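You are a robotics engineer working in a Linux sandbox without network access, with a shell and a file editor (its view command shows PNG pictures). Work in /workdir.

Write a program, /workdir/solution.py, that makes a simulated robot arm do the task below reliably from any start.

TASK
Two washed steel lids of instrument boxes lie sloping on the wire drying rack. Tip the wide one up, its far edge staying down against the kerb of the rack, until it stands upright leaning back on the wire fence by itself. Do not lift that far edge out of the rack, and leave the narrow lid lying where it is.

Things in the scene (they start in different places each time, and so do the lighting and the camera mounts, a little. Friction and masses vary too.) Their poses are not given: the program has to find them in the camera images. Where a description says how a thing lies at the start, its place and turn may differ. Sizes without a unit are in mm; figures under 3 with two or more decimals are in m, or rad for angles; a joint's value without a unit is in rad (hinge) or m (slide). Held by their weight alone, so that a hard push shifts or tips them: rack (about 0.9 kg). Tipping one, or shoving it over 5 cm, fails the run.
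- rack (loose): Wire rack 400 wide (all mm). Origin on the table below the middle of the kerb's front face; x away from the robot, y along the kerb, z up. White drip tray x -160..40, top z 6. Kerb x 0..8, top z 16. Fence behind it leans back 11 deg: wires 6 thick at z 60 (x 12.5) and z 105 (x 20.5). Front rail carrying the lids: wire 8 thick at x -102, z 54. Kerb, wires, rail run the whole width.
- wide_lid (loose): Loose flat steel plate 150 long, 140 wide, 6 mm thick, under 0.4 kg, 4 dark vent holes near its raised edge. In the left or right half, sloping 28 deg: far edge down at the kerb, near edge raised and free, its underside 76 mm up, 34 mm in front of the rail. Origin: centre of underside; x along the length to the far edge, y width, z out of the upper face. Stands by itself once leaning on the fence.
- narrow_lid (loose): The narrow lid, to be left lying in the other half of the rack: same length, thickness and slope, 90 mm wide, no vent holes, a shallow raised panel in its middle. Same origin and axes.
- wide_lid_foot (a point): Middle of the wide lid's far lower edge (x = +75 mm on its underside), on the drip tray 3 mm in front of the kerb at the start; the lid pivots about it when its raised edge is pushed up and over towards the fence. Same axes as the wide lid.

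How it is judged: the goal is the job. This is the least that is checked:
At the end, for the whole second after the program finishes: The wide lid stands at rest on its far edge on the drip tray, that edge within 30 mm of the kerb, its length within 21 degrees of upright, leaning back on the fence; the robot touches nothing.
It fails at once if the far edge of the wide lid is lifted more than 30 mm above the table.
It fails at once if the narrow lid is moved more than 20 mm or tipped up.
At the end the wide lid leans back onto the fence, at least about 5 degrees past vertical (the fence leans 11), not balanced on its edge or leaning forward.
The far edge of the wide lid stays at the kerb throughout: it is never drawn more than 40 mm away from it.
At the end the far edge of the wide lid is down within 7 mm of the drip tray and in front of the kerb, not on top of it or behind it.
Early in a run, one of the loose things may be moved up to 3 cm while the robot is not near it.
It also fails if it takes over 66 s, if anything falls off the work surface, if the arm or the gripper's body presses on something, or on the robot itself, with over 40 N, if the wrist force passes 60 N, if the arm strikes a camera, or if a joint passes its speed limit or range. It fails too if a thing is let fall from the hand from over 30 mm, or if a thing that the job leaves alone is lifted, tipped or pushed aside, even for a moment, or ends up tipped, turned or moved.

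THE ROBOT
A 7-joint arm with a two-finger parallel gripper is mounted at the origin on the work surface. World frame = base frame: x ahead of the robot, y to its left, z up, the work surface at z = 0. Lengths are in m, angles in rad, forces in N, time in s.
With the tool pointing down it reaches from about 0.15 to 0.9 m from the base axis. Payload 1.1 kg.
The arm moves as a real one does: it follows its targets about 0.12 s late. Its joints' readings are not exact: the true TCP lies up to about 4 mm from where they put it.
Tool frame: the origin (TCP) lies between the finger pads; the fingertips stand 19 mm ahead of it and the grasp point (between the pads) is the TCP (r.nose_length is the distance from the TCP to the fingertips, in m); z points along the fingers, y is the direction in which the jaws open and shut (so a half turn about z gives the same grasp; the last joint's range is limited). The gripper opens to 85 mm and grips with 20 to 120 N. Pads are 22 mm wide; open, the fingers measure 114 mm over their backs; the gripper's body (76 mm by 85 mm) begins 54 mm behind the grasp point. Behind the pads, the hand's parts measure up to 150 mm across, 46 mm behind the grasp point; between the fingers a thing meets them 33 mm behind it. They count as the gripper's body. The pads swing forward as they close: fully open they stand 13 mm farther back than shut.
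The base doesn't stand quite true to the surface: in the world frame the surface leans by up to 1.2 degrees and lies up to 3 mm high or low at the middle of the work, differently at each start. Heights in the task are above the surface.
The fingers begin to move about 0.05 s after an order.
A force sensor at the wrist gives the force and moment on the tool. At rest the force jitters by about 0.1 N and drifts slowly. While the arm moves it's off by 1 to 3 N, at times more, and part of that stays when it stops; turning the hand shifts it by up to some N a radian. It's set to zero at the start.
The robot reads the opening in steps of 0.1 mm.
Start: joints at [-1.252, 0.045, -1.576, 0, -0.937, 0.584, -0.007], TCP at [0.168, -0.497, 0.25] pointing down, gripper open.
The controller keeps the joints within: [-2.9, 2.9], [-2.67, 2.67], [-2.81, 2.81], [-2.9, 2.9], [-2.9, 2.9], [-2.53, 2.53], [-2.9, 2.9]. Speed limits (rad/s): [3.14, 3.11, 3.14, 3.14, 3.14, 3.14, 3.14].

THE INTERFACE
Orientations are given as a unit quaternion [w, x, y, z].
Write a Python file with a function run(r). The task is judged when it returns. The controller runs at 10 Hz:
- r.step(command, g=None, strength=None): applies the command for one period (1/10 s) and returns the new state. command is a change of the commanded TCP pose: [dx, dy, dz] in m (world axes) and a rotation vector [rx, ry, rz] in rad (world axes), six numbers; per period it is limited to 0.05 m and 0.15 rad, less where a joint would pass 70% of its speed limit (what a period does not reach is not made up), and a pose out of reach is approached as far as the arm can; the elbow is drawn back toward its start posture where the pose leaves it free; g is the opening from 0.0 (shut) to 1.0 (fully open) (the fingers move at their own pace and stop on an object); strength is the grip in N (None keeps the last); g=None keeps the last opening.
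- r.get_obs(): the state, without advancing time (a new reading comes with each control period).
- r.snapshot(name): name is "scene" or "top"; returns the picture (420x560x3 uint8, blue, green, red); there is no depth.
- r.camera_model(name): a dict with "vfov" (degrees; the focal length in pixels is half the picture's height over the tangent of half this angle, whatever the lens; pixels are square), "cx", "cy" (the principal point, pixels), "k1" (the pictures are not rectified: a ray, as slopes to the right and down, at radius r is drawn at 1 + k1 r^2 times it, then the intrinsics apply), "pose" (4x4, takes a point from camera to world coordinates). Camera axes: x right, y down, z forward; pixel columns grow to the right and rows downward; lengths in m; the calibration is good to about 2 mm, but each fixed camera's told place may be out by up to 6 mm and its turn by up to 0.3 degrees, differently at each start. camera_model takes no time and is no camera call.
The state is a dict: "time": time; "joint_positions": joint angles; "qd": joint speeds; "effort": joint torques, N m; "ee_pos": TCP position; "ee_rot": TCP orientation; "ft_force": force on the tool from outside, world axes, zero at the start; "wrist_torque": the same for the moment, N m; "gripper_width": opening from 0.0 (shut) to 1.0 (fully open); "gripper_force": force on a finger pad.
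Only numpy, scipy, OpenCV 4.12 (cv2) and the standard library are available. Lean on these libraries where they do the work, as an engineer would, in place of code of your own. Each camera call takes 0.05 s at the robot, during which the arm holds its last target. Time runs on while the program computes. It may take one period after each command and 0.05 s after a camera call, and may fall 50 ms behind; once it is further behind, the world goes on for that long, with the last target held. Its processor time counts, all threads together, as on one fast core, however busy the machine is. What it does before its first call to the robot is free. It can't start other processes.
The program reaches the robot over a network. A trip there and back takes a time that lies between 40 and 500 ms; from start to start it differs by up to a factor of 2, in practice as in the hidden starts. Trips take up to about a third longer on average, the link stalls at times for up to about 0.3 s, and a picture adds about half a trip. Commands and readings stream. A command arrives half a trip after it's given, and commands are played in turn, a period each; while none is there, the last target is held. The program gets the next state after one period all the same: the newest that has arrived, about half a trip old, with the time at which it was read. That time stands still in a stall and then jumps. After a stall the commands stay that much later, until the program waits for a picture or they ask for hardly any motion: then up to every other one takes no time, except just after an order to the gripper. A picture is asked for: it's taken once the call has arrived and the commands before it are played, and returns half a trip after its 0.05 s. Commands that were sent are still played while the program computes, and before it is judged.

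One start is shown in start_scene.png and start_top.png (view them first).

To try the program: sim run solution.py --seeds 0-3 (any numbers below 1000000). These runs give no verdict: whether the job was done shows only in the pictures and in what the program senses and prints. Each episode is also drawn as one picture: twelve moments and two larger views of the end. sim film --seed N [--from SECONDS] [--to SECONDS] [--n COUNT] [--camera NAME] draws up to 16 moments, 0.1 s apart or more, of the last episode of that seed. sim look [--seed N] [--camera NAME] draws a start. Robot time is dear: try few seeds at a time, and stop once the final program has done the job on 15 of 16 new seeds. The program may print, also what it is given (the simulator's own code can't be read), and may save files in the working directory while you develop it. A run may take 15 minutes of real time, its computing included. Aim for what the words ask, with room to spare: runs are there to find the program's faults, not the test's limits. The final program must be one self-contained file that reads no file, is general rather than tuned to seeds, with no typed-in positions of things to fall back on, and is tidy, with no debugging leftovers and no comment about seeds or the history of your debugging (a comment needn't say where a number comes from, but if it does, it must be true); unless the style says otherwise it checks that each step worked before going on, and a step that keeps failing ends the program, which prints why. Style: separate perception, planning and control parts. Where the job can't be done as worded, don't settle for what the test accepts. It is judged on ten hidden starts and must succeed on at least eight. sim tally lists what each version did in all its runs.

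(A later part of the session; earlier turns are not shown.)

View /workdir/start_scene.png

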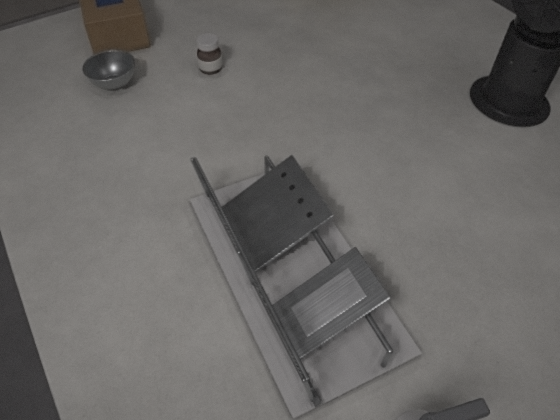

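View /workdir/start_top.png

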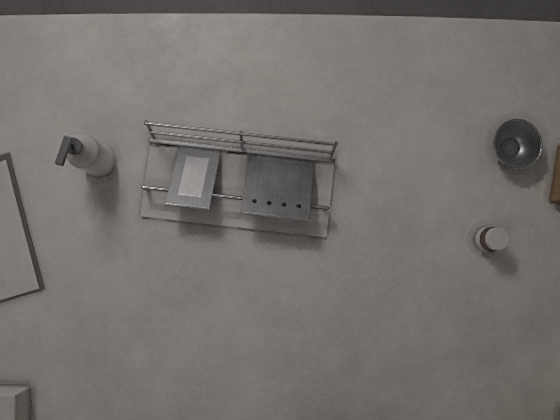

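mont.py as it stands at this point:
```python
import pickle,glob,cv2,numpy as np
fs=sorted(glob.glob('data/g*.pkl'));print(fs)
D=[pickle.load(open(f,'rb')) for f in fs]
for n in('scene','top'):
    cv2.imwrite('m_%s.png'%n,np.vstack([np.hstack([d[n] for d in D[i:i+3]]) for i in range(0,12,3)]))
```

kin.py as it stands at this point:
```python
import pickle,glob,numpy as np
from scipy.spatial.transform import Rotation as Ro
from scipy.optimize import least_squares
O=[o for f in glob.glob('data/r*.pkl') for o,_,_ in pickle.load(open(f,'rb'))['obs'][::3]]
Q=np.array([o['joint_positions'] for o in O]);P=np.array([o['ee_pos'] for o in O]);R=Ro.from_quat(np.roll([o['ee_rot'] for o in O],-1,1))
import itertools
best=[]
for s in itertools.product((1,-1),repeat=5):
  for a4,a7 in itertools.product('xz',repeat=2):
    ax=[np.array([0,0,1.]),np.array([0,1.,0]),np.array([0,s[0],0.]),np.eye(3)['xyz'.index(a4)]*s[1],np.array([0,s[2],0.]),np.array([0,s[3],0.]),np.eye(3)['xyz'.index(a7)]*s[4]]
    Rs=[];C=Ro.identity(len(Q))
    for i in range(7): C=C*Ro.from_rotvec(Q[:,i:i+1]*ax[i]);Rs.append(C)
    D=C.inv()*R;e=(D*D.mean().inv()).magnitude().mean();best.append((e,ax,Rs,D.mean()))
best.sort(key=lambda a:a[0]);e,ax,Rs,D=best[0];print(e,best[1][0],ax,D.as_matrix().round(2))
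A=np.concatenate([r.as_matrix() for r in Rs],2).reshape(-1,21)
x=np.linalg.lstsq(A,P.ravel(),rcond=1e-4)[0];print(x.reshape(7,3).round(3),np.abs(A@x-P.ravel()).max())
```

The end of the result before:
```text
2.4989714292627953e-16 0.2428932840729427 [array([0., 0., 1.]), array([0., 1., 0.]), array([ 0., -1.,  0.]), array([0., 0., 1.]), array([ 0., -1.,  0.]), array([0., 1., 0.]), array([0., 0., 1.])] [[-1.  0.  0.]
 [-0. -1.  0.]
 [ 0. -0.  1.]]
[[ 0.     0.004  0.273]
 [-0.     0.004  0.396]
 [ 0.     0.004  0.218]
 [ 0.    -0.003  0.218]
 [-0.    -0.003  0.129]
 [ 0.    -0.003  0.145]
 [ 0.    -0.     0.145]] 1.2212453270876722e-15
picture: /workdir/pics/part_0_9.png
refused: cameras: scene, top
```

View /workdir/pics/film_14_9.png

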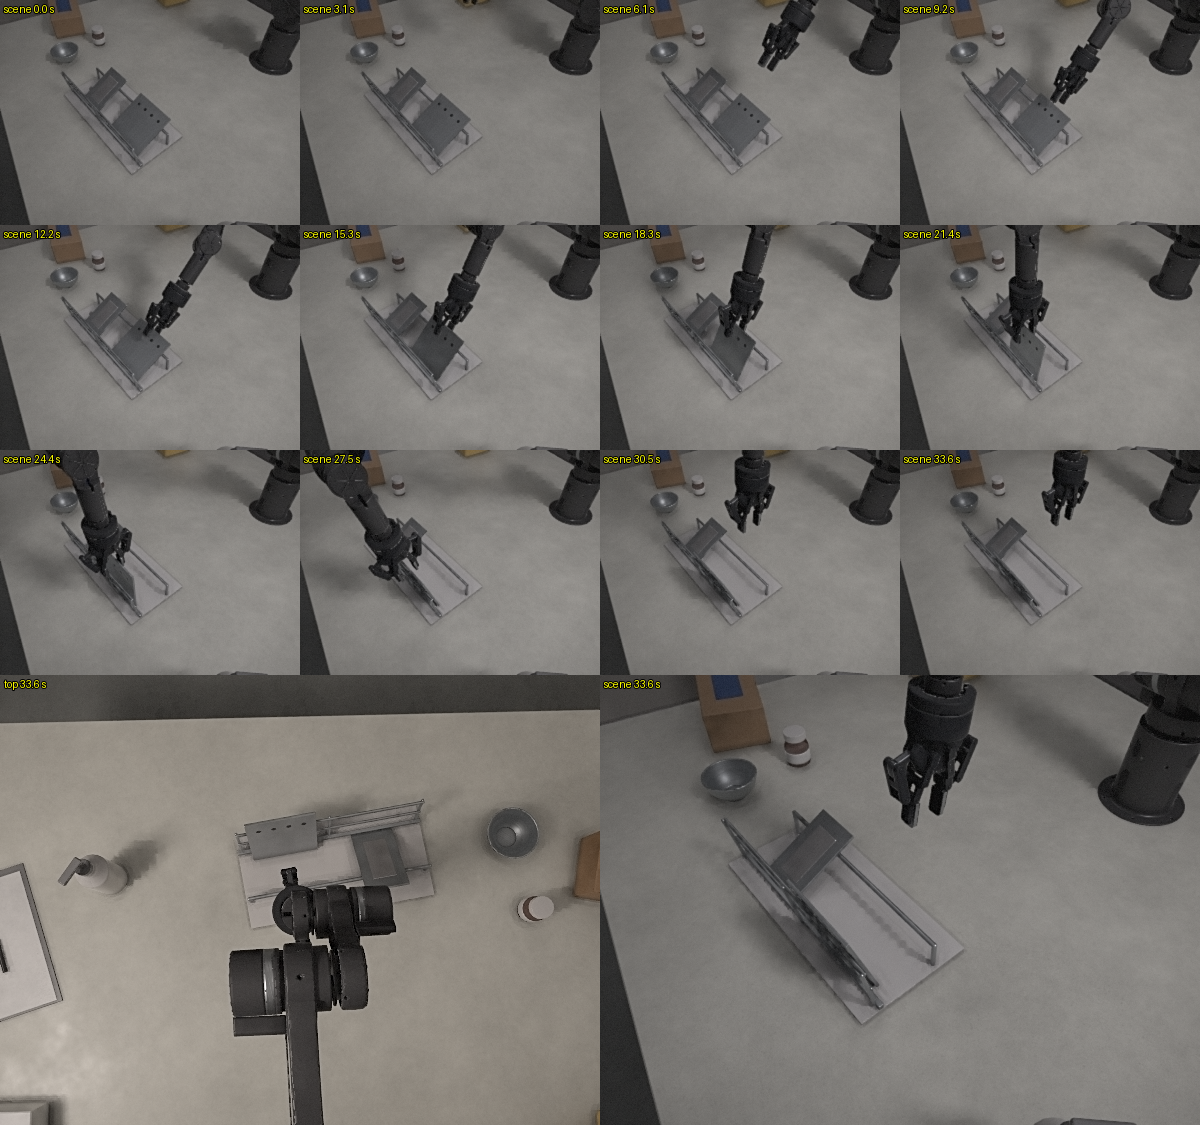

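```bash
cd /workdir; cat > ik.py <<'E'
import numpy as np,itertools
from scipy.spatial.transform import Rotation as Ro
AX=np.array([[0,0,1],[0,1,0],[0,-1,0],[0,0,1],[0,-1,0],[0,1,0],[0,0,1.]]);L=[.273,.396,.218,.218,.129,.145,.145]
q0=np.array([-1.252,0.045,-1.576,0,-0.937,0.584,-0.007]);Z=np.array([0,0,1.]);rad=np.radians
def fk(q):
    R=np.eye(3);p=np.zeros(3);ps=[];a=[]
    for i in range(7):
        ps.append(p);a.append(R@AX[i]);R=R@Ro.from_rotvec(AX[i]*q[i]).as_matrix();p=p+R[:,2]*L[i]
    ps=np.array(ps);a=np.array(a)
    return p,R@np.diag([-1,-1,1.]),np.r_[np.cross(a,p-ps).T,a.T],ps
def ik(q,p,R):
    for k in range(4):
        P,Rr,J,ps=fk(q);e=np.r_[p-P,Ro.from_matrix(R@Rr.T).as_rotvec()];Ji=np.linalg.pinv(J)
        q=q+Ji@e+(np.eye(7)-Ji@J)@(q0-q)*(0.1 if k==0 else 0)
    return q,ps
for phi0 in(48,54):
 for fx,fy,yaw in [(.51,0,0),(.51,0,20),(.51,0,-20),(.51,.3,-20),(.51,-.28,20),(.51,.3,20),(.73,.3,20),(.73,.3,-20),(.73,-.28,0)]:
    ex=np.array([np.cos(rad(yaw)),np.sin(rad(yaw)),0]);foot=np.array([fx,fy,.006])
    def pose(th,d,drop=0):
        phi=rad(np.interp(th,[28,101],[phi0,84]));t=rad(th);E=foot+.15*(-ex*np.cos(t)+Z*np.sin(t))
        z=ex*np.cos(phi)-Z*np.sin(phi);n=ex*np.sin(phi)+Z*np.cos(phi)
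        return E+(d-.015)*z+(.025-drop)*n,np.c_[np.cross(-n,z),-n,z]
    p,R=fk(q0)[:2];q=q0;Qs=[];cam=9
    a=pose(28,0);W=[(np.r_[a[0][:2],.23],a[1]),pose(28,-.06,.015),pose(28,.02,.015)]+[pose(t,.02) for t in(45,60,80,101)]+[pose(101,-.05)]
    W.append((W[-1][0]-.2*ex,W[-1][1]))
    for k,(p1,R1) in enumerate(W):
        rv=Ro.from_matrix(R1@R.T).as_rotvec()
        for s in np.linspace(0,1,41 if k==0 else 16)[1:]:
            pp=p+s*(p1-p)
            if k==0: pp[:2]*=((1-s)*np.hypot(*p[:2])+s*np.hypot(*p1[:2]))/np.hypot(*pp[:2])
            q,ps=ik(q,pp,Ro.from_rotvec(s*rv).as_matrix()@R);Qs.append(q);cam=min(cam,np.linalg.norm(ps-[.81,.41,.62],axis=1).min())
        p,R=p1,R1
    Qs=np.array(Qs);print(phi0,fx,fy,yaw,'max|q|',abs(Qs).max(0).round(2),'dq',abs(np.diff(Qs,axis=0)).max().round(2),'cam',round(cam,2))
E
python3 ik.py
```

```text
48 0.51 0 0 max|q| [1.25 1.13 2.67 0.41 1.12 0.58 1.57] dq 0.17 cam 0.51
48 0.51 0 20 max|q| [1.25 0.74 2.61 0.91 1.09 0.58 1.22] dq 0.04 cam 0.51
48 0.51 0 -20 max|q| [1.25 1.05 2.81 0.88 1.03 0.89 2.98] dq 0.15 cam 0.52
48 0.51 0.3 -20 max|q| [1.32 0.29 2.1  0.86 0.94 0.65 3.61] dq 0.15 cam 0.33
48 0.51 -0.28 20 max|q| [1.35 0.28 2.08 0.85 0.94 0.58 0.72] dq 0.03 cam 0.74
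48 0.51 0.3 20 max|q| [1.24 0.83 2.7  0.84 0.96 0.58 2.66] dq 0.11 cam 0.32
48 0.73 0.3 20 max|q| [1.23 0.78 2.17 0.34 0.93 0.85 1.97] dq 0.07 cam 0.17
48 0.73 0.3 -20 max|q| [1.23 0.77 1.77 0.92 0.93 0.86 3.33] dq 0.11 cam 0.17
48 0.73 -0.28 0 max|q| [1.24 0.76 2.06 1.01 0.93 0.84 1.21] dq 0.05 cam 0.68
54 0.51 0 0 max|q| [1.25 0.98 2.6  0.32 1.05 0.58 1.57] dq 0.12 cam 0.51
54 0.51 0 20 max|q| [1.25 0.69 2.52 0.73 1.07 0.58 1.22] dq 0.03 cam 0.51
54 0.51 0 -20 max|q| [1.24 0.92 2.7  0.68 1.03 0.66 2.81] dq 0.12 cam 0.52
54 0.51 0.3 -20 max|q| [1.24 0.29 2.07 0.75 0.94 0.58 3.47] dq 0.13 cam 0.33
54 0.51 -0.28 20 max|q| [1.26 0.28 2.05 0.74 0.94 0.58 0.72] dq 0.03 cam 0.74
54 0.51 0.3 20 max|q| [1.24 0.68 2.55 0.54 0.96 0.58 2.39] dq 0.09 cam 0.32
54 0.73 0.3 20 max|q| [1.23 0.78 2.05 0.23 0.93 0.85 1.76] dq 0.05 cam 0.17
54 0.73 0.3 -20 max|q| [1.23 0.77 1.7  0.75 0.93 0.86 3.16] dq 0.1 cam 0.17
54 0.73 -0.28 0 max|q| [1.24 0.76 1.96 0.71 0.93 0.84 1.21] dq 0.05 cam 0.68
```

```bash
cd /workdir; python3 - <<'E'
s=open('ik.py').read()
s=s.replace("for phi0 in(48,54):","phi0=54\nfor cap in(0,15):").replace("[phi0,84]","[phi0,80]").replace("print(phi0","print(cap")
s=s.replace("        return E+(d-.015)*z+(.025-drop)*n,np.c_[np.cross(-n,z),-n,z]","""        mis=np.arctan2(fy,fx-.13)-rad(yaw);b=np.clip(np.arctan(np.tan(mis)*np.cos(phi)),-rad(cap),rad(cap));zz=z*np.cos(b)+np.cross(Z,ex)*np.sin(b)
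        y=n if mis>0.2 else -n
        return E+(d-.015)*z+(.025-drop)*n,np.c_[np.cross(y,zz),y,zz]""")
s=s.replace("(.73,-.28,0)]","(.73,-.28,0),(.6,.1,0),(.6,.0,-13),(.6,.1,-5),(.6,.3,18)]")
open('ik2.py','w').write(s)
E
python3 ik2.py
```

```text
0 0.51 0 0 max|q| [1.25 0.98 2.6  0.32 1.05 0.58 1.57] dq 0.12 cam 0.53
0 0.51 0 20 max|q| [1.25 0.69 2.52 0.73 1.07 0.58 1.19] dq 0.03 cam 0.53
0 0.51 0 -20 max|q| [1.23 0.79 2.59 0.7  1.03 0.57 1.19] dq 0.06 cam 0.52
0 0.51 0.3 -20 max|q| [1.26 0.26 2.05 0.74 0.93 0.57 0.63] dq 0.1 cam 0.34
0 0.51 -0.28 20 max|q| [1.26 0.25 2.05 0.74 0.94 0.58 0.66] dq 0.03 cam 0.76
0 0.51 0.3 20 max|q| [1.23 0.72 2.61 0.54 1.02 0.73 5.5 ] dq 0.25 cam 0.35
0 0.73 0.3 20 max|q| [1.23 0.73 2.05 0.23 0.93 0.74 1.76] dq 0.05 cam 0.18
0 0.73 0.3 -20 max|q| [1.21 0.72 1.71 0.75 0.93 0.8  0.8 ] dq 0.08 cam 0.18
0 0.73 -0.28 0 max|q| [1.24 0.71 1.96 0.71 0.93 0.74 1.19] dq 0.05 cam 0.68
0 0.6 0.1 0 max|q| [1.23 0.56 2.43 0.54 0.93 0.56 1.39] dq 0.05 cam 0.4
0 0.6 0.0 -13 max|q| [1.23 0.56 2.44 0.64 0.94 0.57 1.33] dq 0.05 cam 0.48
0 0.6 0.1 -5 max|q| [1.22 0.52 2.42 0.68 0.93 0.57 1.3 ] dq 0.06 cam 0.4
0 0.6 0.3 18 max|q| [1.23 0.44 2.31 0.5  0.93 0.56 1.41] dq 0.08 cam 0.27
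15 0.51 0 0 max|q| [1.25 0.98 2.6  0.32 1.05 0.58 1.57] dq 0.12 cam 0.53
15 0.51 0 20 max|q| [1.25 0.89 2.57 0.45 1.07 0.58 1.27] dq 0.07 cam 0.52
15 0.51 0 -20 max|q| [1.23 0.98 2.63 0.38 1.03 0.56 1.27] dq 0.05 cam 0.54
15 0.51 0.3 -20 max|q| [1.23 0.29 2.3  0.9  0.93 0.56 0.86] dq 0.1 cam 0.4
15 0.51 -0.28 20 max|q| [1.26 0.3  2.29 0.89 0.94 0.58 0.89] dq 0.03 cam 0.7
15 0.51 0.3 20 max|q| [1.23 0.53 2.37 1.52 3.13 3.03 4.94] dq 0.42 cam 0.35
15 0.73 0.3 20 max|q| [1.23 0.73 2.03 0.27 0.93 0.74 1.61] dq 0.05 cam 0.18
15 0.73 0.3 -20 max|q| [1.22 0.64 1.92 0.82 0.93 0.62 0.92] dq 0.07 cam 0.22
15 0.73 -0.28 0 max|q| [1.24 0.69 2.06 0.21 0.93 0.7  1.27] dq 0.06 cam 0.66
15 0.6 0.1 0 max|q| [1.23 0.58 2.43 0.06 0.94 0.56 1.44] dq 0.07 cam 0.4
15 0.6 0.0 -13 max|q| [1.23 0.6  2.44 0.21 0.94 0.56 1.37] dq 0.05 cam 0.49
15 0.6 0.1 -5 max|q| [1.23 0.57 2.43 0.12 0.93 0.56 1.36] dq 0.06 cam 0.41
15 0.6 0.3 18 max|q| [1.22 0.44 2.26 0.59 0.98 0.78 4.89] dq 0.21 cam 0.27
```

```bash
cd /workdir; cat > solution.py <<'E'
"""Tip the wide lid up about its far edge until it leans on the fence of the rack.

The part-open jaws straddle the lid's raised edge like a fork and never grip it, so the
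far edge stays down under the lid's own weight.  The lower finger carries the edge along
an arc about the kerb.  The lid is found, and its tilt is measured on the way up and at
the end, by its four vent holes.

Units: m, rad, N, s.  A lid's tilt is its angle from lying flat, 90 degrees being upright.
"""
from dataclasses import dataclass, field

import cv2
import numpy as np
from scipy.ndimage import map_coordinates
from scipy.spatial import cKDTree
from scipy.spatial.transform import Rotation

DEG = np.pi / 180
UP = np.array([0.0, 0.0, 1.0])


class StepFailed(Exception):
    """A step of the job did not work; the message says why."""


# ---------------------------------------------------------------- rack and lid

LID_LENGTH = 0.150
LID_THICKNESS = 0.006
TRAY_HEIGHT = 0.006
KERB_RISE = 0.010                   # top of the kerb above the tray
REST_TILT = 28 * DEG
FENCE_TILT = 101 * DEG
HOLE_REACH = 0.120                  # from the far edge to the row of holes
HOLE_OFFSETS = np.array([-0.045, -0.015, 0.015, 0.045])


def face_normal(tilt):
    """Normal of the lid's upper face as (ahead, up)."""
    return np.array([np.sin(tilt), np.cos(tilt)])


def lid_section(tilt, reach, height=0.0):
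    """(ahead, up), from where kerb and tray meet, of a point of a lid that touches both.

    The point lies `reach` from the far edge and `height` above the underside.
    """
    far_upper_edge = np.array([-KERB_RISE * np.tan(max(tilt - 90 * DEG, 0.0)),
                               LID_THICKNESS * max(np.cos(tilt), 0.0)])
    along = np.array([-np.cos(tilt), np.sin(tilt)])
    return far_upper_edge + reach * along + (height - LID_THICKNESS) * face_normal(tilt)


@dataclass
class Slot:
    """The wide lid's place: where kerb and tray meet at its middle, and the rack's x axis."""
    origin: np.ndarray
    ahead: np.ndarray
    camera_error: dict = field(default_factory=dict)    # seen place minus best estimate

    def vector(self, section):
        return section[0] * self.ahead + section[1] * UP

    def point(self, section):
        return self.origin + self.vector(section)

    def holes(self, tilt, height=LID_THICKNESS):
        middle = self.point(lid_section(tilt, HOLE_REACH, height))
        return middle + np.outer(HOLE_OFFSETS, np.cross(UP, self.ahead))

    def matches(self, other):
        return (np.linalg.norm(self.origin - other.origin) < 0.003
                and np.linalg.norm(self.ahead - other.ahead) < 2 * DEG)


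# ---------------------------------------------------------------- perception

REST_HOLES = lid_section(REST_TILT, HOLE_REACH, LID_THICKNESS)
REST_HOLE_HEIGHT = TRAY_HEIGHT + REST_HOLES[1]
CAMERA_SIGMA = {"scene": 0.0035, "top": 0.0045}     # sideways error of a camera's rays
SURFACE_SIGMA = 0.0025                              # error of the surface's height
MIN_DARKNESS = 0.06                                 # log contrast of the faintest hole
LINE_KERNELS = (np.ones((1, 13), np.uint8), np.ones((13, 1), np.uint8),
                np.eye(11, dtype=np.uint8), np.eye(11, dtype=np.uint8)[::-1].copy())


class View:
    """One picture, kept as a map of small dark spots, with its camera's geometry."""

    def __init__(self, name, picture, model):
        self.name = name
        focal = picture.shape[0] / 2 / np.tan(model["vfov"] * DEG / 2)
        self.matrix = np.array([[focal, 0, model["cx"]], [0, focal, model["cy"]], [0, 0, 1]])
        self.distortion = np.array([model["k1"], 0.0, 0.0, 0.0])
        pose = np.asarray(model["pose"])
        self.axes, self.eye = pose[:3, :3], pose[:3, 3]
        # A hole is darker than its surroundings in every direction; wires and edges are not.
        grey = np.log(cv2.GaussianBlur(picture.astype(np.float32).mean(2), (0, 0), 0.7) + 8)
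        dark = np.min([cv2.morphologyEx(grey, cv2.MORPH_BLACKHAT, k) for k in LINE_KERNELS], 0)
        self.dark = cv2.GaussianBlur(dark, (0, 0), 1.1)

    def project(self, points):
        local = (points.reshape(-1, 3) - self.eye) @ self.axes
        pixels, _ = cv2.projectPoints(local, np.zeros(3), np.zeros(3), self.matrix, self.distortion)
        return pixels.reshape(*points.shape[:-1], 2)

    def on_plane(self, pixels, z):
        slopes = cv2.undistortPoints(pixels.reshape(-1, 1, 2), self.matrix, self.distortion)
        rays = np.c_[slopes[:, 0], np.ones(len(pixels))] @ self.axes.T
        return self.eye + rays * (z - self.eye[2]) / rays[:, 2:]

    def darkness(self, pixels):
        return map_coordinates(self.dark, [pixels[..., 1], pixels[..., 0]], order=1)

    def spot_centres(self, pixels):
        """Centroids of the dark spots at the given pixels."""
        centres = []
        for pixel in pixels:
            patch = cv2.getRectSubPix(self.dark, (9, 9), tuple(map(float, pixel)))
            m = cv2.moments(np.maximum(patch - 0.5 * patch[3:6, 3:6].max(), 0))
            centres.append(pixel + np.array([m["m10"], m["m01"]]) / m["m00"] - 4
                           if m["m00"] > 0 else pixel)
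        return np.array(centres)

    def hole_rows(self, count=3):
        """World points of the darkest rows of four spots spaced like the lying lid's holes."""
        peaks = (self.dark == cv2.dilate(self.dark, np.ones((7, 7)))) & (self.dark > MIN_DARKNESS)
        pixels = np.argwhere(peaks)[:, ::-1].astype(float)
        if len(pixels) < 4:
            return []
        pixels = self.spot_centres(pixels[np.argsort(-self.darkness(pixels))[:150]])
        points, strength = self.on_plane(pixels, REST_HOLE_HEIGHT), self.darkness(pixels)
        tree, span, rows = cKDTree(points), np.ptp(HOLE_OFFSETS), []
        for pair in tree.query_pairs(span + 0.005):
            right, left = sorted(pair, key=lambda i: points[i, 1])
            across = points[left] - points[right]
            if np.linalg.norm(across) < span - 0.005:
                continue
            miss, inner = tree.query(points[right] + np.outer([1 / 3, 2 / 3], across))
            if miss.max() < 0.002:
                row = [right, *inner, left]
                rows.append((strength[row].min(), points[row]))
        return [row for _, row in sorted(rows, key=lambda entry: -entry[0])[:count]]

    def match_row(self, row, radius=16):
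        """The row of holes this camera sees near `row`, and the darkness of its faintest."""
        shifts = np.mgrid[-radius:radius + 1, -radius:radius + 1].reshape(2, -1).T
        trials = self.project(row) + shifts[:, None]
        scores = self.darkness(trials).min(1)
        best = scores.argmax()
        return self.on_plane(self.spot_centres(trials[best]), REST_HOLE_HEIGHT), scores[best]


def locate_lid(views):
    """The Slot of the lying wide lid, or None unless every view shows its holes."""
    matches = [[view.match_row(row) for view in views]
               for source in views for row in source.hole_rows()]
    best = max(matches, key=lambda match: np.prod([score for _, score in match]), default=None)
    if best is None or min(score for _, score in best) < MIN_DARKNESS:
        return None

    # Weighted least squares between each camera's ray to the row and the row's known height.
    weight = np.outer(UP, UP) / SURFACE_SIGMA ** 2
    moment = weight @ (REST_HOLE_HEIGHT * UP)
    across, sightings = np.zeros(3), {}
    for view, (row, score) in zip(views, best):
        seen = row.mean(0)
        ray = (seen - view.eye) / np.linalg.norm(seen - view.eye)
        sideways = np.eye(3) - np.outer(ray, ray)
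        weight += sideways / CAMERA_SIGMA[view.name] ** 2
        moment += sideways @ seen / CAMERA_SIGMA[view.name] ** 2
        across += score * HOLE_OFFSETS @ row
        sightings[view.name] = (sideways, seen)
    middle = np.linalg.solve(weight, moment)
    ahead = np.cross(across, UP)
    ahead /= np.linalg.norm(ahead)
    return Slot(middle - REST_HOLES[0] * ahead - REST_HOLES[1] * UP, ahead,
                {name: sideways @ (seen - middle) for name, (sideways, seen) in sightings.items()})


def measure_tilt(views, slot, low, high, holes_needed):
    """The tilt in low..high that best explains the holes in view, or None if too few are."""
    tilts = np.arange(low, high, 0.1 * DEG)
    darkness = []
    for view in views:
        to_eye = view.eye - slot.origin
        holes = np.array([slot.holes(t, LID_THICKNESS * (to_eye @ slot.vector(face_normal(t)) > 0))
                          for t in tilts])
        darkness.append(view.darkness(view.project(holes + slot.camera_error[view.name])))
    darkness = np.hstack(darkness)
    # The saturation lets several faint holes outvote one very dark speck on the hand.
    best = np.tanh(darkness / 0.25).sum(1).argmax()
    if best in (0, len(tilts) - 1) or (darkness[best] > MIN_DARKNESS).sum() < holes_needed:
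        return None
    return tilts[best]


# ---------------------------------------------------------------- planning

JAW_SPAN = 0.085
FORK_GAP = 0.050
PAD_SETBACK = 0.0045                # how far the pads stand back at FORK_GAP
CLEARANCE = 0.015                   # lower pad to lid while the fork slides on or off
STANDOFF = 0.060                    # fingertips to the lid's edge before the fork slides on
TRAVEL_HEIGHT = 0.25
FORK_PITCH = (54 * DEG, 80 * DEG)   # tool axis below level, at REST_TILT and at FENCE_TILT
FORK_DEPTH = (0.020, 0.016)         # fingertips past the lid's edge, likewise


def about_base(position):
    """The turn about the base axis that points the arm at `position`."""
    return Rotation.from_rotvec(np.arctan2(position[1], position[0]) * UP)


class ForkPlan:
    """Hand poses, as (TCP position, rotation), that carry the lid of one Slot."""

    def __init__(self, slot, nose_length):
        self.slot = slot
        self.nose = nose_length - PAD_SETBACK
        self.sightings = []
        self.correction = np.zeros(2)
        # Of the two half turns of the hand, take the one that keeps the last joint mid-range.
        self.jaw_sign = 1.0 if np.cross(slot.ahead, slot.origin)[2] > 0 else -1.0

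    @staticmethod
    def _pitch(tilt):
        return np.interp(tilt, (REST_TILT, FENCE_TILT), FORK_PITCH)

    def _rotation(self, pitch):
        axis = self.slot.vector((np.cos(pitch), -np.sin(pitch)))
        jaw = self.jaw_sign * self.slot.vector(face_normal(pitch))
        return Rotation.from_matrix(np.c_[np.cross(jaw, axis), jaw, axis])

    def _contact(self, tilt):
        """(ahead, up) of the lower fingertip when that finger holds the lid at `tilt`."""
        pitch = self._pitch(tilt)
        depth = np.interp(tilt, (REST_TILT, FENCE_TILT), FORK_DEPTH)
        # The lid's edge lies on the pad until the lid is the steeper; then the tip carries it.
        slope = max(pitch, tilt)
        return lid_section(tilt, LID_LENGTH) + depth * np.array([np.cos(slope), -np.sin(slope)])

    def carrying(self, tilt, clearance=0.0, back=0.0):
        """The pose that holds the lid at `tilt`, less a gap below it and a way back from it."""
        pitch = self._pitch(tilt)
        axis = np.array([np.cos(pitch), -np.sin(pitch)])
        tcp = (self._contact(tilt) + self.correction - (self.nose + back) * axis
               + (FORK_GAP / 2 - clearance) * face_normal(pitch))
        return self.slot.point(tcp), self._rotation(pitch)

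    def clear_of(self, tilt):
        """The fork beside the lid's free edge, ready to slide on."""
        return self.carrying(tilt, CLEARANCE, STANDOFF + FORK_DEPTH[0])

    def overhead(self):
        """High in front of the lid, out of the cameras' view of it."""
        return self.slot.point((-0.18, TRAVEL_HEIGHT)), self._rotation(FORK_PITCH[1])

    def learn(self, planned, seen):
        """Refit the offset between hand and cameras to the tilts seen so far."""
        normal = face_normal(max(self._pitch(seen), seen))
        self.sightings.append(
            (normal, normal @ (self.correction + self._contact(planned) - self._contact(seen))))
        normals, offsets = map(np.array, zip(*self.sightings))
        self.correction = np.linalg.solve(normals.T @ normals + 0.05 * np.eye(2), normals.T @ offsets)


# ---------------------------------------------------------------- control

PERIOD = 0.1
FORCE_LIMIT = 15.0


class Arm:
    """Smooth motions of the commanded TCP pose, guarded by the wrist force."""

    def __init__(self, robot):
        self.robot = robot
        self.state = robot.get_obs()
        self.position, self.rotation = self._measured()
        self.force_limit = FORCE_LIMIT

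    def _measured(self):
        return (np.array(self.state["ee_pos"]),
                Rotation.from_quat(np.roll(self.state["ee_rot"], -1)))

    def _step(self, position, rotation):
        command = np.r_[position - self.position, (rotation * self.rotation.inv()).as_rotvec()]
        self.state = self.robot.step(command, g=FORK_GAP / JAW_SPAN)
        self.position, self.rotation = position, rotation
        force = np.linalg.norm(self.state["ft_force"])
        if force > self.force_limit:
            self.force_limit = 1.5 * force      # leaves room to back away
            raise StepFailed(f"the hand met {force:.0f} N")

    def follow(self, path, duration):
        """Play path(0..1), easing in and out."""
        for s in np.linspace(0, 1, int(duration / PERIOD) + 3)[1:]:
            self._step(*path(s * s * (3 - 2 * s)))

    def move(self, pose, speed=0.12):
        """Go in a straight line."""
        start, start_rotation = self.position, self.rotation
        shift, turn = pose[0] - start, (pose[1] * start_rotation.inv()).as_rotvec()
        self.follow(lambda s: (start + s * shift, Rotation.from_rotvec(s * turn) * start_rotation),
                    max(np.linalg.norm(shift) / speed, np.linalg.norm(turn) / 0.35))

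    def sweep(self, pose):
        """Go round the base, the hand turning with the arm."""
        bearing, end_bearing = about_base(self.position), about_base(pose[0])
        start, start_rotation = bearing.inv().apply(self.position), bearing.inv() * self.rotation
        shift = end_bearing.inv().apply(pose[0]) - start
        turn = (end_bearing.inv() * pose[1] * start_rotation.inv()).as_rotvec()
        swing = (end_bearing * bearing.inv()).as_rotvec()

        def path(s):
            frame = Rotation.from_rotvec(s * swing) * bearing
            return frame.apply(start + s * shift), frame * Rotation.from_rotvec(s * turn) * start_rotation

        self.follow(path, max((np.linalg.norm(swing) + np.linalg.norm(turn)) / 0.8,
                              np.linalg.norm(shift) / 0.15))

    def settle(self):
        """Wait until the arm is at its target, making up what the controller left out."""
        target = self.position, self.rotation
        for _ in range(3):
            for _ in range(20):
                self._step(*target)
                position, rotation = self._measured()
                if (np.linalg.norm(position - target[0]) < 0.0025
                        and (rotation * target[1].inv()).magnitude() < 1 * DEG
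                        and np.abs(self.state["qd"]).max() < 0.02):
                    return
            self.position, self.rotation = position, rotation
            self.move(target, 0.05)
        raise StepFailed("the arm does not reach its target")


# ---------------------------------------------------------------- the job

ATTEMPTS = 3
LAST_START = 30.0                   # a later try at lifting the lid could not finish in time
LAST_NUDGE = 50.0
SWING_RATE = 10 * DEG
LIFT_TILT = 45 * DEG
SIGHTING_TILTS = (62 * DEG, 77 * DEG)
LEAN_TOLERANCE = 2 * DEG


class Job:
    def __init__(self, robot):
        self.robot = robot
        self.arm = Arm(robot)
        self.plan = None
        self.tilt = REST_TILT       # the tilt that the fork is placed for

    def look(self, *names):
        return [View(name, self.robot.snapshot(name), self.robot.camera_model(name)) for name in names]

    def find_lid(self):
        for _ in range(ATTEMPTS):
            slot = locate_lid(self.look("scene", "top"))
            if slot is not None:
                return ForkPlan(slot, self.robot.nose_length)
        raise StepFailed("the wide lid's vent holes are not to be seen")

    def approach(self):
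        """Bring the fork up to the lid, until a fresh look finds the lid where it was."""
        jaw_sign = self.plan.jaw_sign
        for _ in range(ATTEMPTS + 1):
            self.arm.move(self.plan.clear_of(REST_TILT), 0.08)
            self.arm.settle()
            before, self.plan = self.plan, self.find_lid()
            self.plan.jaw_sign = jaw_sign
            if self.plan.slot.matches(before.slot):
                return
            print("The lid has moved; following it.")
        raise StepFailed("the wide lid does not stay in one place")

    def slide_on(self, tilt):
        self.tilt = tilt
        self.arm.move(self.plan.carrying(tilt, CLEARANCE), 0.05)
        self.arm.move(self.plan.carrying(tilt), 0.015)

    def slide_off(self):
        self.arm.move(self.plan.carrying(self.tilt, CLEARANCE), 0.03)
        self.arm.move(self.plan.clear_of(self.tilt), 0.07)

    def swing(self, goal):
        """Carry the lid to `goal`, blending in any new correction on the way."""
        start = self.tilt
        lag = self.arm.position - self.plan.carrying(start)[0]

        def path(s):
            self.tilt = start + s * (goal - start)
            position, rotation = self.plan.carrying(self.tilt)
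            return position + (1 - s) * lag, rotation

        self.arm.follow(path, abs(goal - start) / SWING_RATE)
        self.arm.settle()

    def sight(self, cameras, window, holes_needed):
        """Measure the carried lid's tilt and correct the plan by it; False if it is not seen."""
        seen = measure_tilt(self.look(*cameras), self.plan.slot,
                            self.tilt - window, self.tilt + window, holes_needed)
        if seen is not None:
            self.plan.learn(self.tilt, seen)
            print(f"Carrying the lid at {self.tilt / DEG:.0f} degrees, seen at {seen / DEG:.1f}.")
        return seen is not None

    def tip_up(self):
        """Carry the lid from the rail to the fence."""
        self.slide_on(REST_TILT)
        self.swing(LIFT_TILT)
        if not self.sight(("scene", "top"), 7 * DEG, 3):
            raise StepFailed("the lid did not rise with the finger")
        for tilt in SIGHTING_TILTS:
            self.swing(tilt)
            self.sight(("scene",), 4 * DEG, 2)
        self.swing(FENCE_TILT)

    def stand_lid_up(self):
        for attempt in range(1, ATTEMPTS + 1):
            self.approach()
            try:
                return self.tip_up()
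            except StepFailed as failure:
                print(f"Try {attempt}: {failure}.")
                if self.tilt > FENCE_TILT - 5 * DEG:
                    return None         # the lid is past its balance and will not come back
                if self.tilt > REST_TILT:
                    self.swing(REST_TILT)
                self.slide_off()
                if self.arm.state["time"] > LAST_START:
                    break
        raise StepFailed("the wide lid could not be tipped up and lies on the rail")

    def withdraw_and_measure(self):
        """Take the hand away and return the tilt at which the lid stands alone."""
        self.slide_off()
        self.arm.move(self.plan.overhead(), 0.15)
        self.arm.settle()
        for _ in range(ATTEMPTS):
            tilt = measure_tilt(self.look("top"), self.plan.slot, 85 * DEG, 110 * DEG, 3)
            if tilt is not None:
                return tilt
        raise StepFailed("the lid is not to be seen standing at the fence")

    def run(self):
        self.plan = self.find_lid()
        self.arm.sweep(self.plan.overhead())
        self.stand_lid_up()
        tilt = self.withdraw_and_measure()
        while tilt < FENCE_TILT - LEAN_TOLERANCE:
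            if self.arm.state["time"] > LAST_NUDGE:
                raise StepFailed(f"the lid stays at {tilt / DEG:.1f} degrees, short of the fence")
            print(f"The lid stopped at {tilt / DEG:.1f} degrees; pushing it on.")
            goal = self.tilt + min(FENCE_TILT - tilt, LEAN_TOLERANCE)
            self.arm.move(self.plan.clear_of(tilt))
            self.slide_on(tilt)
            self.swing(goal)
            tilt = self.withdraw_and_measure()
        print(f"Done: the wide lid leans on the fence, {tilt / DEG - 90:.1f} degrees past upright.")


def run(r):
    try:
        Job(r).run()
    except StepFailed as failure:
        print(f"Stopped: {failure}.")
E
cat > off.py <<'E'
import pickle,glob,time,numpy as np
from solution import *
for f in sorted(glob.glob('data/g*.pkl')):
    d=pickle.load(open(f,'rb'));t=time.process_time();V=[View(n,d[n],d[n+'_m']) for n in('scene','top')];s=locate_lid(V)
    print(f,s.origin.round(4),round(np.arctan2(s.ahead[1],s.ahead[0])/DEG,2),[v.darkness(v.project(s.holes(REST_TILT)+s.camera_error[v.name])).round(2) for v in V],{k:(v*1e3).round(1) for k,v in s.camera_error.items()},round(time.process_time()-t,2))
for f in sorted(glob.glob('data/r*.pkl')):
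    d=pickle.load(open(f,'rb'));VV=lambda im:[View(n,im[n],d[n+'_m']) for n in('scene','top')]
    s=locate_lid(VV(d['shots'][1][1]));print(f,s.origin-d['foot'])
    for tag,im,o in d['shots'][2:]:
        th={'in':28,'end':101}.get(tag,tag)*DEG;V=VV(im);out=[]
        for vs in(V[:1],V[1:],V):
            t=measure_tilt(vs,s,th-7*DEG,th+7*DEG,2)
            out.append(None if t is None else (round(t/DEG,1),np.hstack([v.darkness(v.project(s.holes(t,.006*(t<1.6))+s.camera_error[v.name])) for v in vs]).round(2) if len(vs)==1 else ''))
        print(tag,*out)
E
python3 off.py | sed 's/np.float64//g;s/array//g;s/, dtype=float32//g'
```

```text
data/g00.pkl [0.6127 0.1124 0.0059] 15.63 [([0.62, 0.68, 0.66, 0.66]), ([0.52, 0.45, 0.48, 0.5 ])] {'scene': ([ 2.8, -2.3, -0.2]), 'top': ([-4.6,  3.9,  0.1])} 0.11
data/g01.pkl [ 0.6862 -0.0809  0.0074] -16.89 [([0.24, 0.23, 0.27, 0.28]), ([0.58, 0.62, 0.64, 0.54])] {'scene': ([-3.6, -1.3,  2.5]), 'top': ([6. , 2.1, 0.5])} 0.09
data/g03547.pkl [0.5891 0.0444 0.0058] -4.0 [([0.47, 0.5 , 0.52, 0.53]), ([0.42, 0.43, 0.4 , 0.39])] {'scene': ([ 1. , -0.1, -0.5]), 'top': ([-1.6,  0.2,  0.1])} 0.09
data/g05719.pkl [ 0.6101 -0.0054  0.0054] -16.03 [([0.43, 0.56, 0.54, 0.61]), ([0.59, 0.69, 0.65, 0.64])] {'scene': ([ 2.1, -0. , -1.1]), 'top': ([-3.5,  0. , -0.1])} 0.09
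data/g12134.pkl [ 0.635  -0.1523  0.0066] -14.55 [([0.17, 0.23, 0.22, 0.25]), ([0.43, 0.51, 0.51, 0.52])] {'scene': ([ 0.2, -1.4,  1.3]), 'top': ([-0.4,  2.3, -0.3])} 0.1
data/g38670.pkl [0.5787 0.1477 0.0063] -7.05 [([0.53, 0.6 , 0.58, 0.58]), ([0.44, 0.54, 0.49, 0.44])] {'scene': ([ 0.2, -1.1,  0.4]), 'top': ([-0.3,  1.8,  0.2])} 0.1
data/g54103.pkl [ 0.6908 -0.1812  0.005 ] 2.73 [([0.32, 0.34, 0.35, 0.36]), ([0.37, 0.39, 0.46, 0.41])] {'scene': ([ 0.3,  2.2, -2.4]), 'top': ([-0.5, -3.6,  0.6])} 0.07
data/g62133.pkl [ 0.6416 -0.0943  0.0056] -12.17 [([0.19, 0.2 , 0.21, 0.23]), ([0.3, 0.3, 0.3, 0.3])] {'scene': ([-0. ,  0.9, -0.8]), 'top': ([ 0. , -1.5,  0.1])} 0.08
data/g75798.pkl [ 0.6865 -0.0077  0.006 ] -9.31 [([0.27, 0.41, 0.41, 0.44]), ([0.55, 0.6 , 0.58, 0.6 ])] {'scene': ([-1.1,  0.9, -0.2]), 'top': ([ 1.7, -1.4,  0.2])} 0.11
data/g80652.pkl [ 0.5368 -0.2132  0.0049] -14.08 [([0.24, 0.27, 0.26, 0.31]), ([0.61, 0.65, 0.71, 0.66])] {'scene': ([-1.5,  3.6, -2.8]), 'top': ([ 2.4, -6. ,  1.1])} 0.08
data/g87404.pkl [0.7027 0.0537 0.0065] 9.56 [([0.57, 0.63, 0.62, 0.66]), ([0.55, 0.55, 0.51, 0.55])] {'scene': ([-3.2,  1.1,  0.6]), 'top': ([ 5.3, -1.9,  0.5])} 0.07
data/g97054.pkl [0.6698 0.1709 0.0055] 9.66 [([0.6 , 0.64, 0.67, 0.7 ]), ([0.6 , 0.58, 0.5 , 0.49])] {'scene': ([ 1.2,  0.6, -0.9]), 'top': ([-2.1, -1. , -0.2])} 0.07
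data/r80652.pkl [ 0.00079174 -0.00174097 -0.00144503]
in ((28.3), ([0.03, 0.01, 0.29, 0.25])) ((27.4), ([0.62, 0.22, 0.12, 0.63])) ((28.0), '')
45 ((47.8), ([0.02, 0.24, 0.14, 0.21])) ((48.5), ([0.41, 0.  , 0.09, 0.38])) ((48.2), '')
60 ((62.0), ([0.  , 0.17, 0.13, 0.19])) None ((62.0), '')
75 ((76.9), ([0.08, 0.09, 0.1 , 0.16])) None ((76.9), '')
90 None ((85.4), ([0.  , 0.  , 0.04, 0.01])) ((85.6), '')
101 ((94.6), ([0.  , 0.02, 0.  , 0.  ])) ((102.9), ([0.1 , 0.12, 0.01, 0.2 ])) ((101.7), '')
end ((106.8), ([0.1 , 0.15, 0.14, 0.2 ])) ((103.0), ([0.19, 0.19, 0.19, 0.22])) ((103.9), '')
data/r87404.pkl [1.85966953e-03 1.06726495e-03 8.90675476e-05]
in ((28.0), ([0.56, 0.05, 0.64, 0.62])) ((28.1), ([0.68, 0.25, 0.05, 0.53])) ((28.1), '')
45 ((47.0), ([0.38, 0.01, 0.47, 0.52])) ((47.9), ([0.37, 0.08, 0.18, 0.28])) ((47.6), '')
60 ((61.9), ([0.01, 0.  , 0.49, 0.47])) ((61.1), ([0.07, 0.24, 0.15, 0.01])) ((61.2), '')
75 ((76.7), ([0.32, 0.31, 0.31, 0.38])) ((79.9), ([0.33, 0.06, 0.  , 0.4 ])) ((76.7), '')
90 ((91.4), ([0.01, 0.13, 0.15, 0.08])) None ((91.4), '')
101 ((104.8), ([0.  , 0.06, 0.  , 0.  ])) ((102.4), ([0.3 , 0.19, 0.05, 0.  ])) ((104.0), '')
end None ((102.5), ([0.34, 0.3 , 0.25, 0.25])) ((103.4), '')
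```

```bash
cd /workdir; cat > ov.py <<'E'
import pickle,glob,sys,numpy as np
from solution import *
def panel(im,v,s,tilt,k=6):
    e=s.camera_error[v.name];side=np.cross(UP,s.ahead);c=v.project(s.point((-0.02,0.06))[None])[0]
    W,H=130,80;o=np.round(c-[W/2,H/2]).astype(int)
    t=cv2.convertScaleAbs(cv2.resize(im[o[1]:o[1]+H,o[0]:o[0]+W],None,fx=k,fy=k,interpolation=cv2.INTER_CUBIC),alpha=1.5)
    def dot(P,col):
        for p in v.project(np.array(P)+e): cv2.circle(t,tuple(np.round((p-o+.5)*k-.5).astype(int).tolist()),2,col,-1)
    h=0.006*(tilt<1.5)
    dot(s.holes(tilt,h),(0,0,255))
    dot([s.point(lid_section(tilt,r,h))+y*side for r in(0,.15) for y in np.linspace(-.07,.07,6)],(0,255,0))
    dot([s.point(p)+y*side for p in((.0205,.099),(.004,.01),(-.102,.048)) for y in(-.12,-.1,-.085,.085,.1,.12)],(255,255,0))
    return t
if __name__=='__main__':
  R=[]
  for f in sorted(glob.glob('data/r*.pkl')):
    d=pickle.load(open(f,'rb'));VV=lambda im:[View(n,im[n],d[n+'_m']) for n in('scene','top')]
    V=VV(d['shots'][1][1]);s=locate_lid(V)
    R.append(np.hstack([panel(d['shots'][0][1]['top'],V[1],s,REST_TILT),panel(d['shots'][-1][1]['top'],V[1],s,FENCE_TILT)]))
  cv2.imwrite('z.png',np.vstack(R))
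E
python3 ov.py
```

View /workdir/z.png

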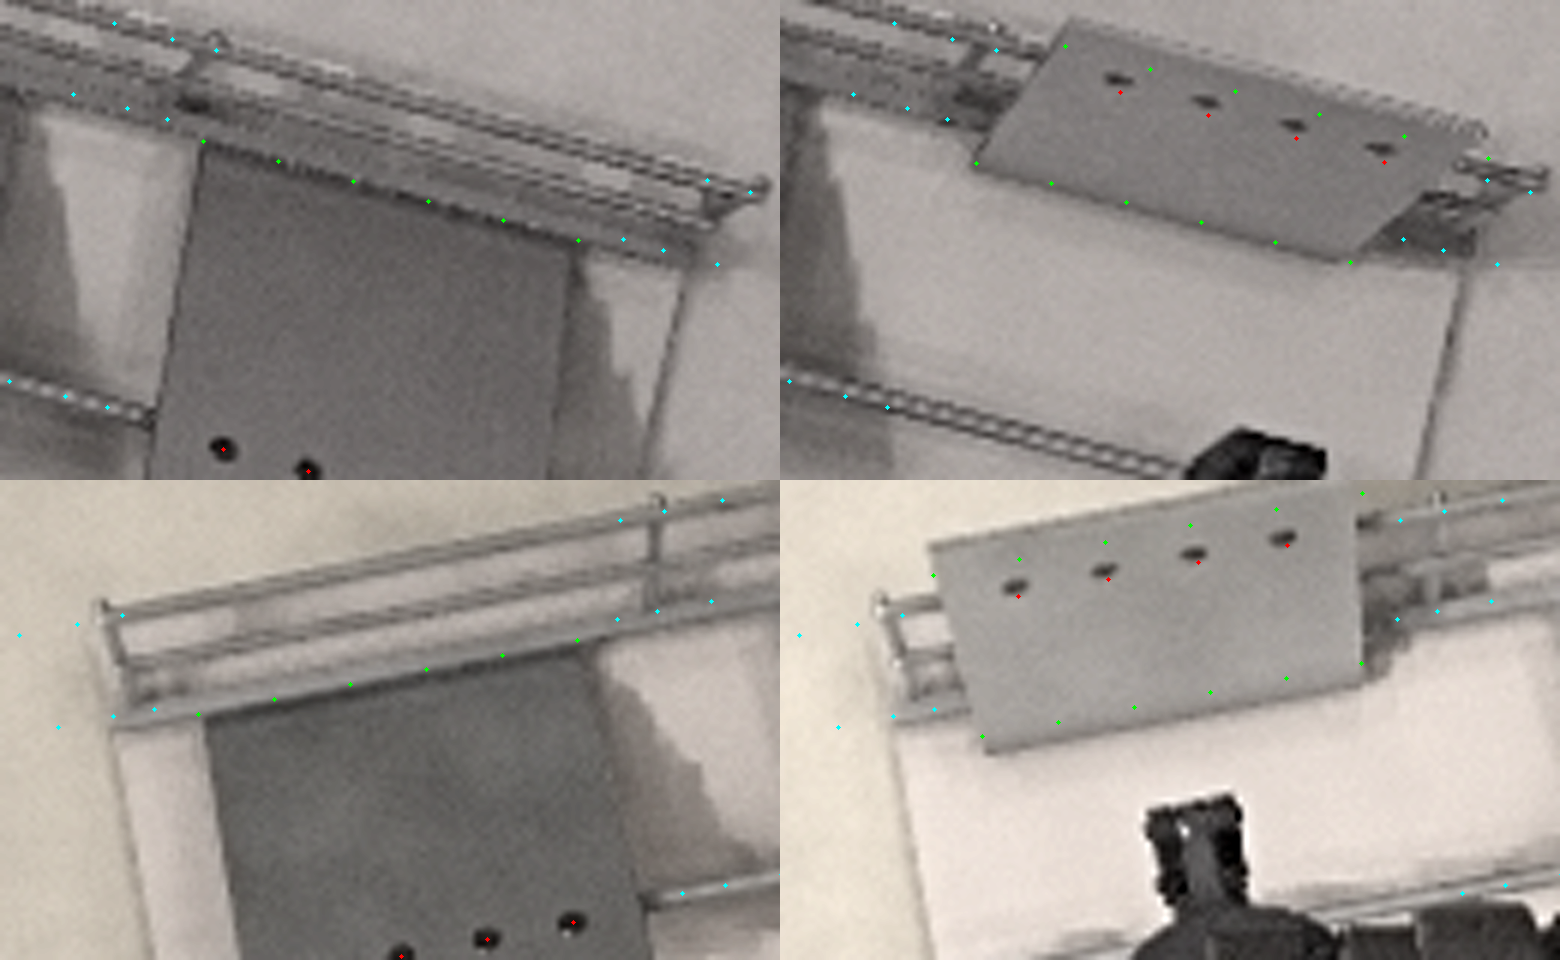

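```bash
cd /workdir; mkdir -p logs; cat > tail.txt <<'E'

_run=run
def run(r):
    import pickle
    class P:
        nose_length=r.nose_length
        def __init__(s): s.obs=[];s.shots=[]
        def step(s,*a,**k): o=r.step(*a,**k);s.obs.append(o);return o
        def get_obs(s): return r.get_obs()
        def camera_model(s,n): return r.camera_model(n)
        def snapshot(s,n): im=r.snapshot(n);s.shots.append((n,im,r.get_obs()['time']));return im
    p=P();j=Job(p);fl=j.find_lid
    def f():
        pl=fl();print('t %.1f'%r.get_obs()['time'],pl.slot.origin.round(4),round(np.arctan2(pl.slot.ahead[1],pl.slot.ahead[0])/DEG,1));return pl
    j.find_lid=f
    try: j.run()
    except StepFailed as e: print('Stopped',e)
    Q=np.array([o['joint_positions'] for o in p.obs]);k='%05d'%int(r.camera_model('top')['pose'][2,3]*1e7%1e5)
    print(k,'corr',(j.plan.correction*1e3).round(1),'maxq',abs(Q).max(0).round(2))
    s=j.plan.slot
    pickle.dump(dict(obs=p.obs,shots=p.shots,slot=(s.origin,s.ahead,s.camera_error),m={n:r.camera_model(n) for n in('scene','top')}),open('logs/%s.pkl'%k,'wb'))
E
cat > ov2.py <<'E'
import pickle,glob,sys,os
from ov import *
R=[]
for f in sorted(glob.glob('logs/*.pkl'),key=os.path.getmtime)[-int(sys.argv[1]):]:
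    d=pickle.load(open(f,'rb'));s=Slot(*d['slot']);T=[im for n,im,t in d['shots'] if n=='top'];v=View('top',T[-1],d['m']['top'])
    a=np.hstack([panel(T[-3],v,s,REST_TILT,4)[:,:],panel(T[-1],v,s,FENCE_TILT,4)]);cv2.putText(a,f,(5,20),0,.6,(0,255,255));R.append(a)
if len(R)%2:R.append(R[0]*0)
cv2.imwrite('z.png',np.vstack([np.hstack(R[i:i+2]) for i in range(0,len(R),2)]))
E
cat solution.py tail.txt > dev.py; sim run dev.py --seeds 0,5,8,12; python3 ov2.py 4
```

View /workdir/z.png

```text
seed 0: ran (25.97 s, 0.17 s of it while the program computed)
  peaks (forces smoothed over 0.04 s; joint_speed as a share of its limit): {'wrist_N': 1.2, 'joint_speed': 0.18}
  printed:
    t 0.6 [ 0.6862 -0.0809  0.0074] -16.9
    t 6.7 [ 0.6864 -0.0806  0.0074] -16.8
    Carrying the lid at 45 degrees, seen at 44.9.
    Carrying the lid at 62 degrees, seen at 62.1.
    Done: the wide lid leans on the fence, 11.4 degrees past upright.
    50525 corr [-0.   0.3] maxq [1.25 0.45 2.26 0.54 0.94 0.58 1.39]
seed 5: ran (28.21 s)
  peaks (forces smoothed over 0.04 s; joint_speed as a share of its limit): {'wrist_N': 2.06, 'joint_speed': 0.24}
  printed:
    t 1.0 [0.5787 0.1477 0.0063] -7.1
    t 7.7 [0.5786 0.1475 0.0063] -7.2
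    Carrying the lid at 45 degrees, seen at 44.6.
    Carrying the lid at 62 degrees, seen at 61.2.
    Carrying the lid at 77 degrees, seen at 77.9.
    Done: the wide lid leans on the fence, 11.4 degrees past upright.
    38670 corr [0.5 2.3] maxq [1.25 0.43 2.38 0.78 0.99 0.58 1.17]
seed 8: ran (26.33 s, 0.05 s of it while the program computed)
  peaks (forces smoothed over 0.04 s; joint_speed as a share of its limit): {'wrist_N': 2.65, 'joint_speed': 0.19}
  printed:
    t 0.6 [0.6698 0.1709 0.0055] 9.7
    t 7.3 [0.6698 0.1711 0.0055] 9.8
    Carrying the lid at 45 degrees, seen at 47.3.
    Carrying the lid at 62 degrees, seen at 62.6.
    Carrying the lid at 77 degrees, seen at 77.1.
    Done: the wide lid leans on the fence, 12.3 degrees past upright.
    97054 corr [-5.9 -1.3] maxq [1.25 0.44 2.27 0.27 0.94 0.58 1.49]
seed 12: ran (25.6 s)
  peaks (forces smoothed over 0.04 s; joint_speed as a share of its limit): {'wrist_N': 3.11, 'joint_speed': 0.19}
  printed:
    t 0.5 [ 0.6102 -0.0558  0.006 ] -11.1
    t 6.7 [ 0.6102 -0.0558  0.006 ] -11.1
    Carrying the lid at 45 degrees, seen at 46.0.
    Carrying the lid at 62 degrees, seen at 61.4.
    Carrying the lid at 77 degrees, seen at 76.8.
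    Done: the wide lid leans on the fence, 11.3 degrees past upright.
    65532 corr [-0.3 -2.6] maxq [1.25 0.56 2.42 0.37 0.98 0.58 1.47]
seed 0 drawn, picture: /workdir/pics/film_18_0.png
seed 5 drawn, picture: /workdir/pics/film_18_5.png
seed 8 drawn, picture: /workdir/pics/film_18_8.png
seed 12 drawn, picture: /workdir/pics/film_18_12.png
4 run
```

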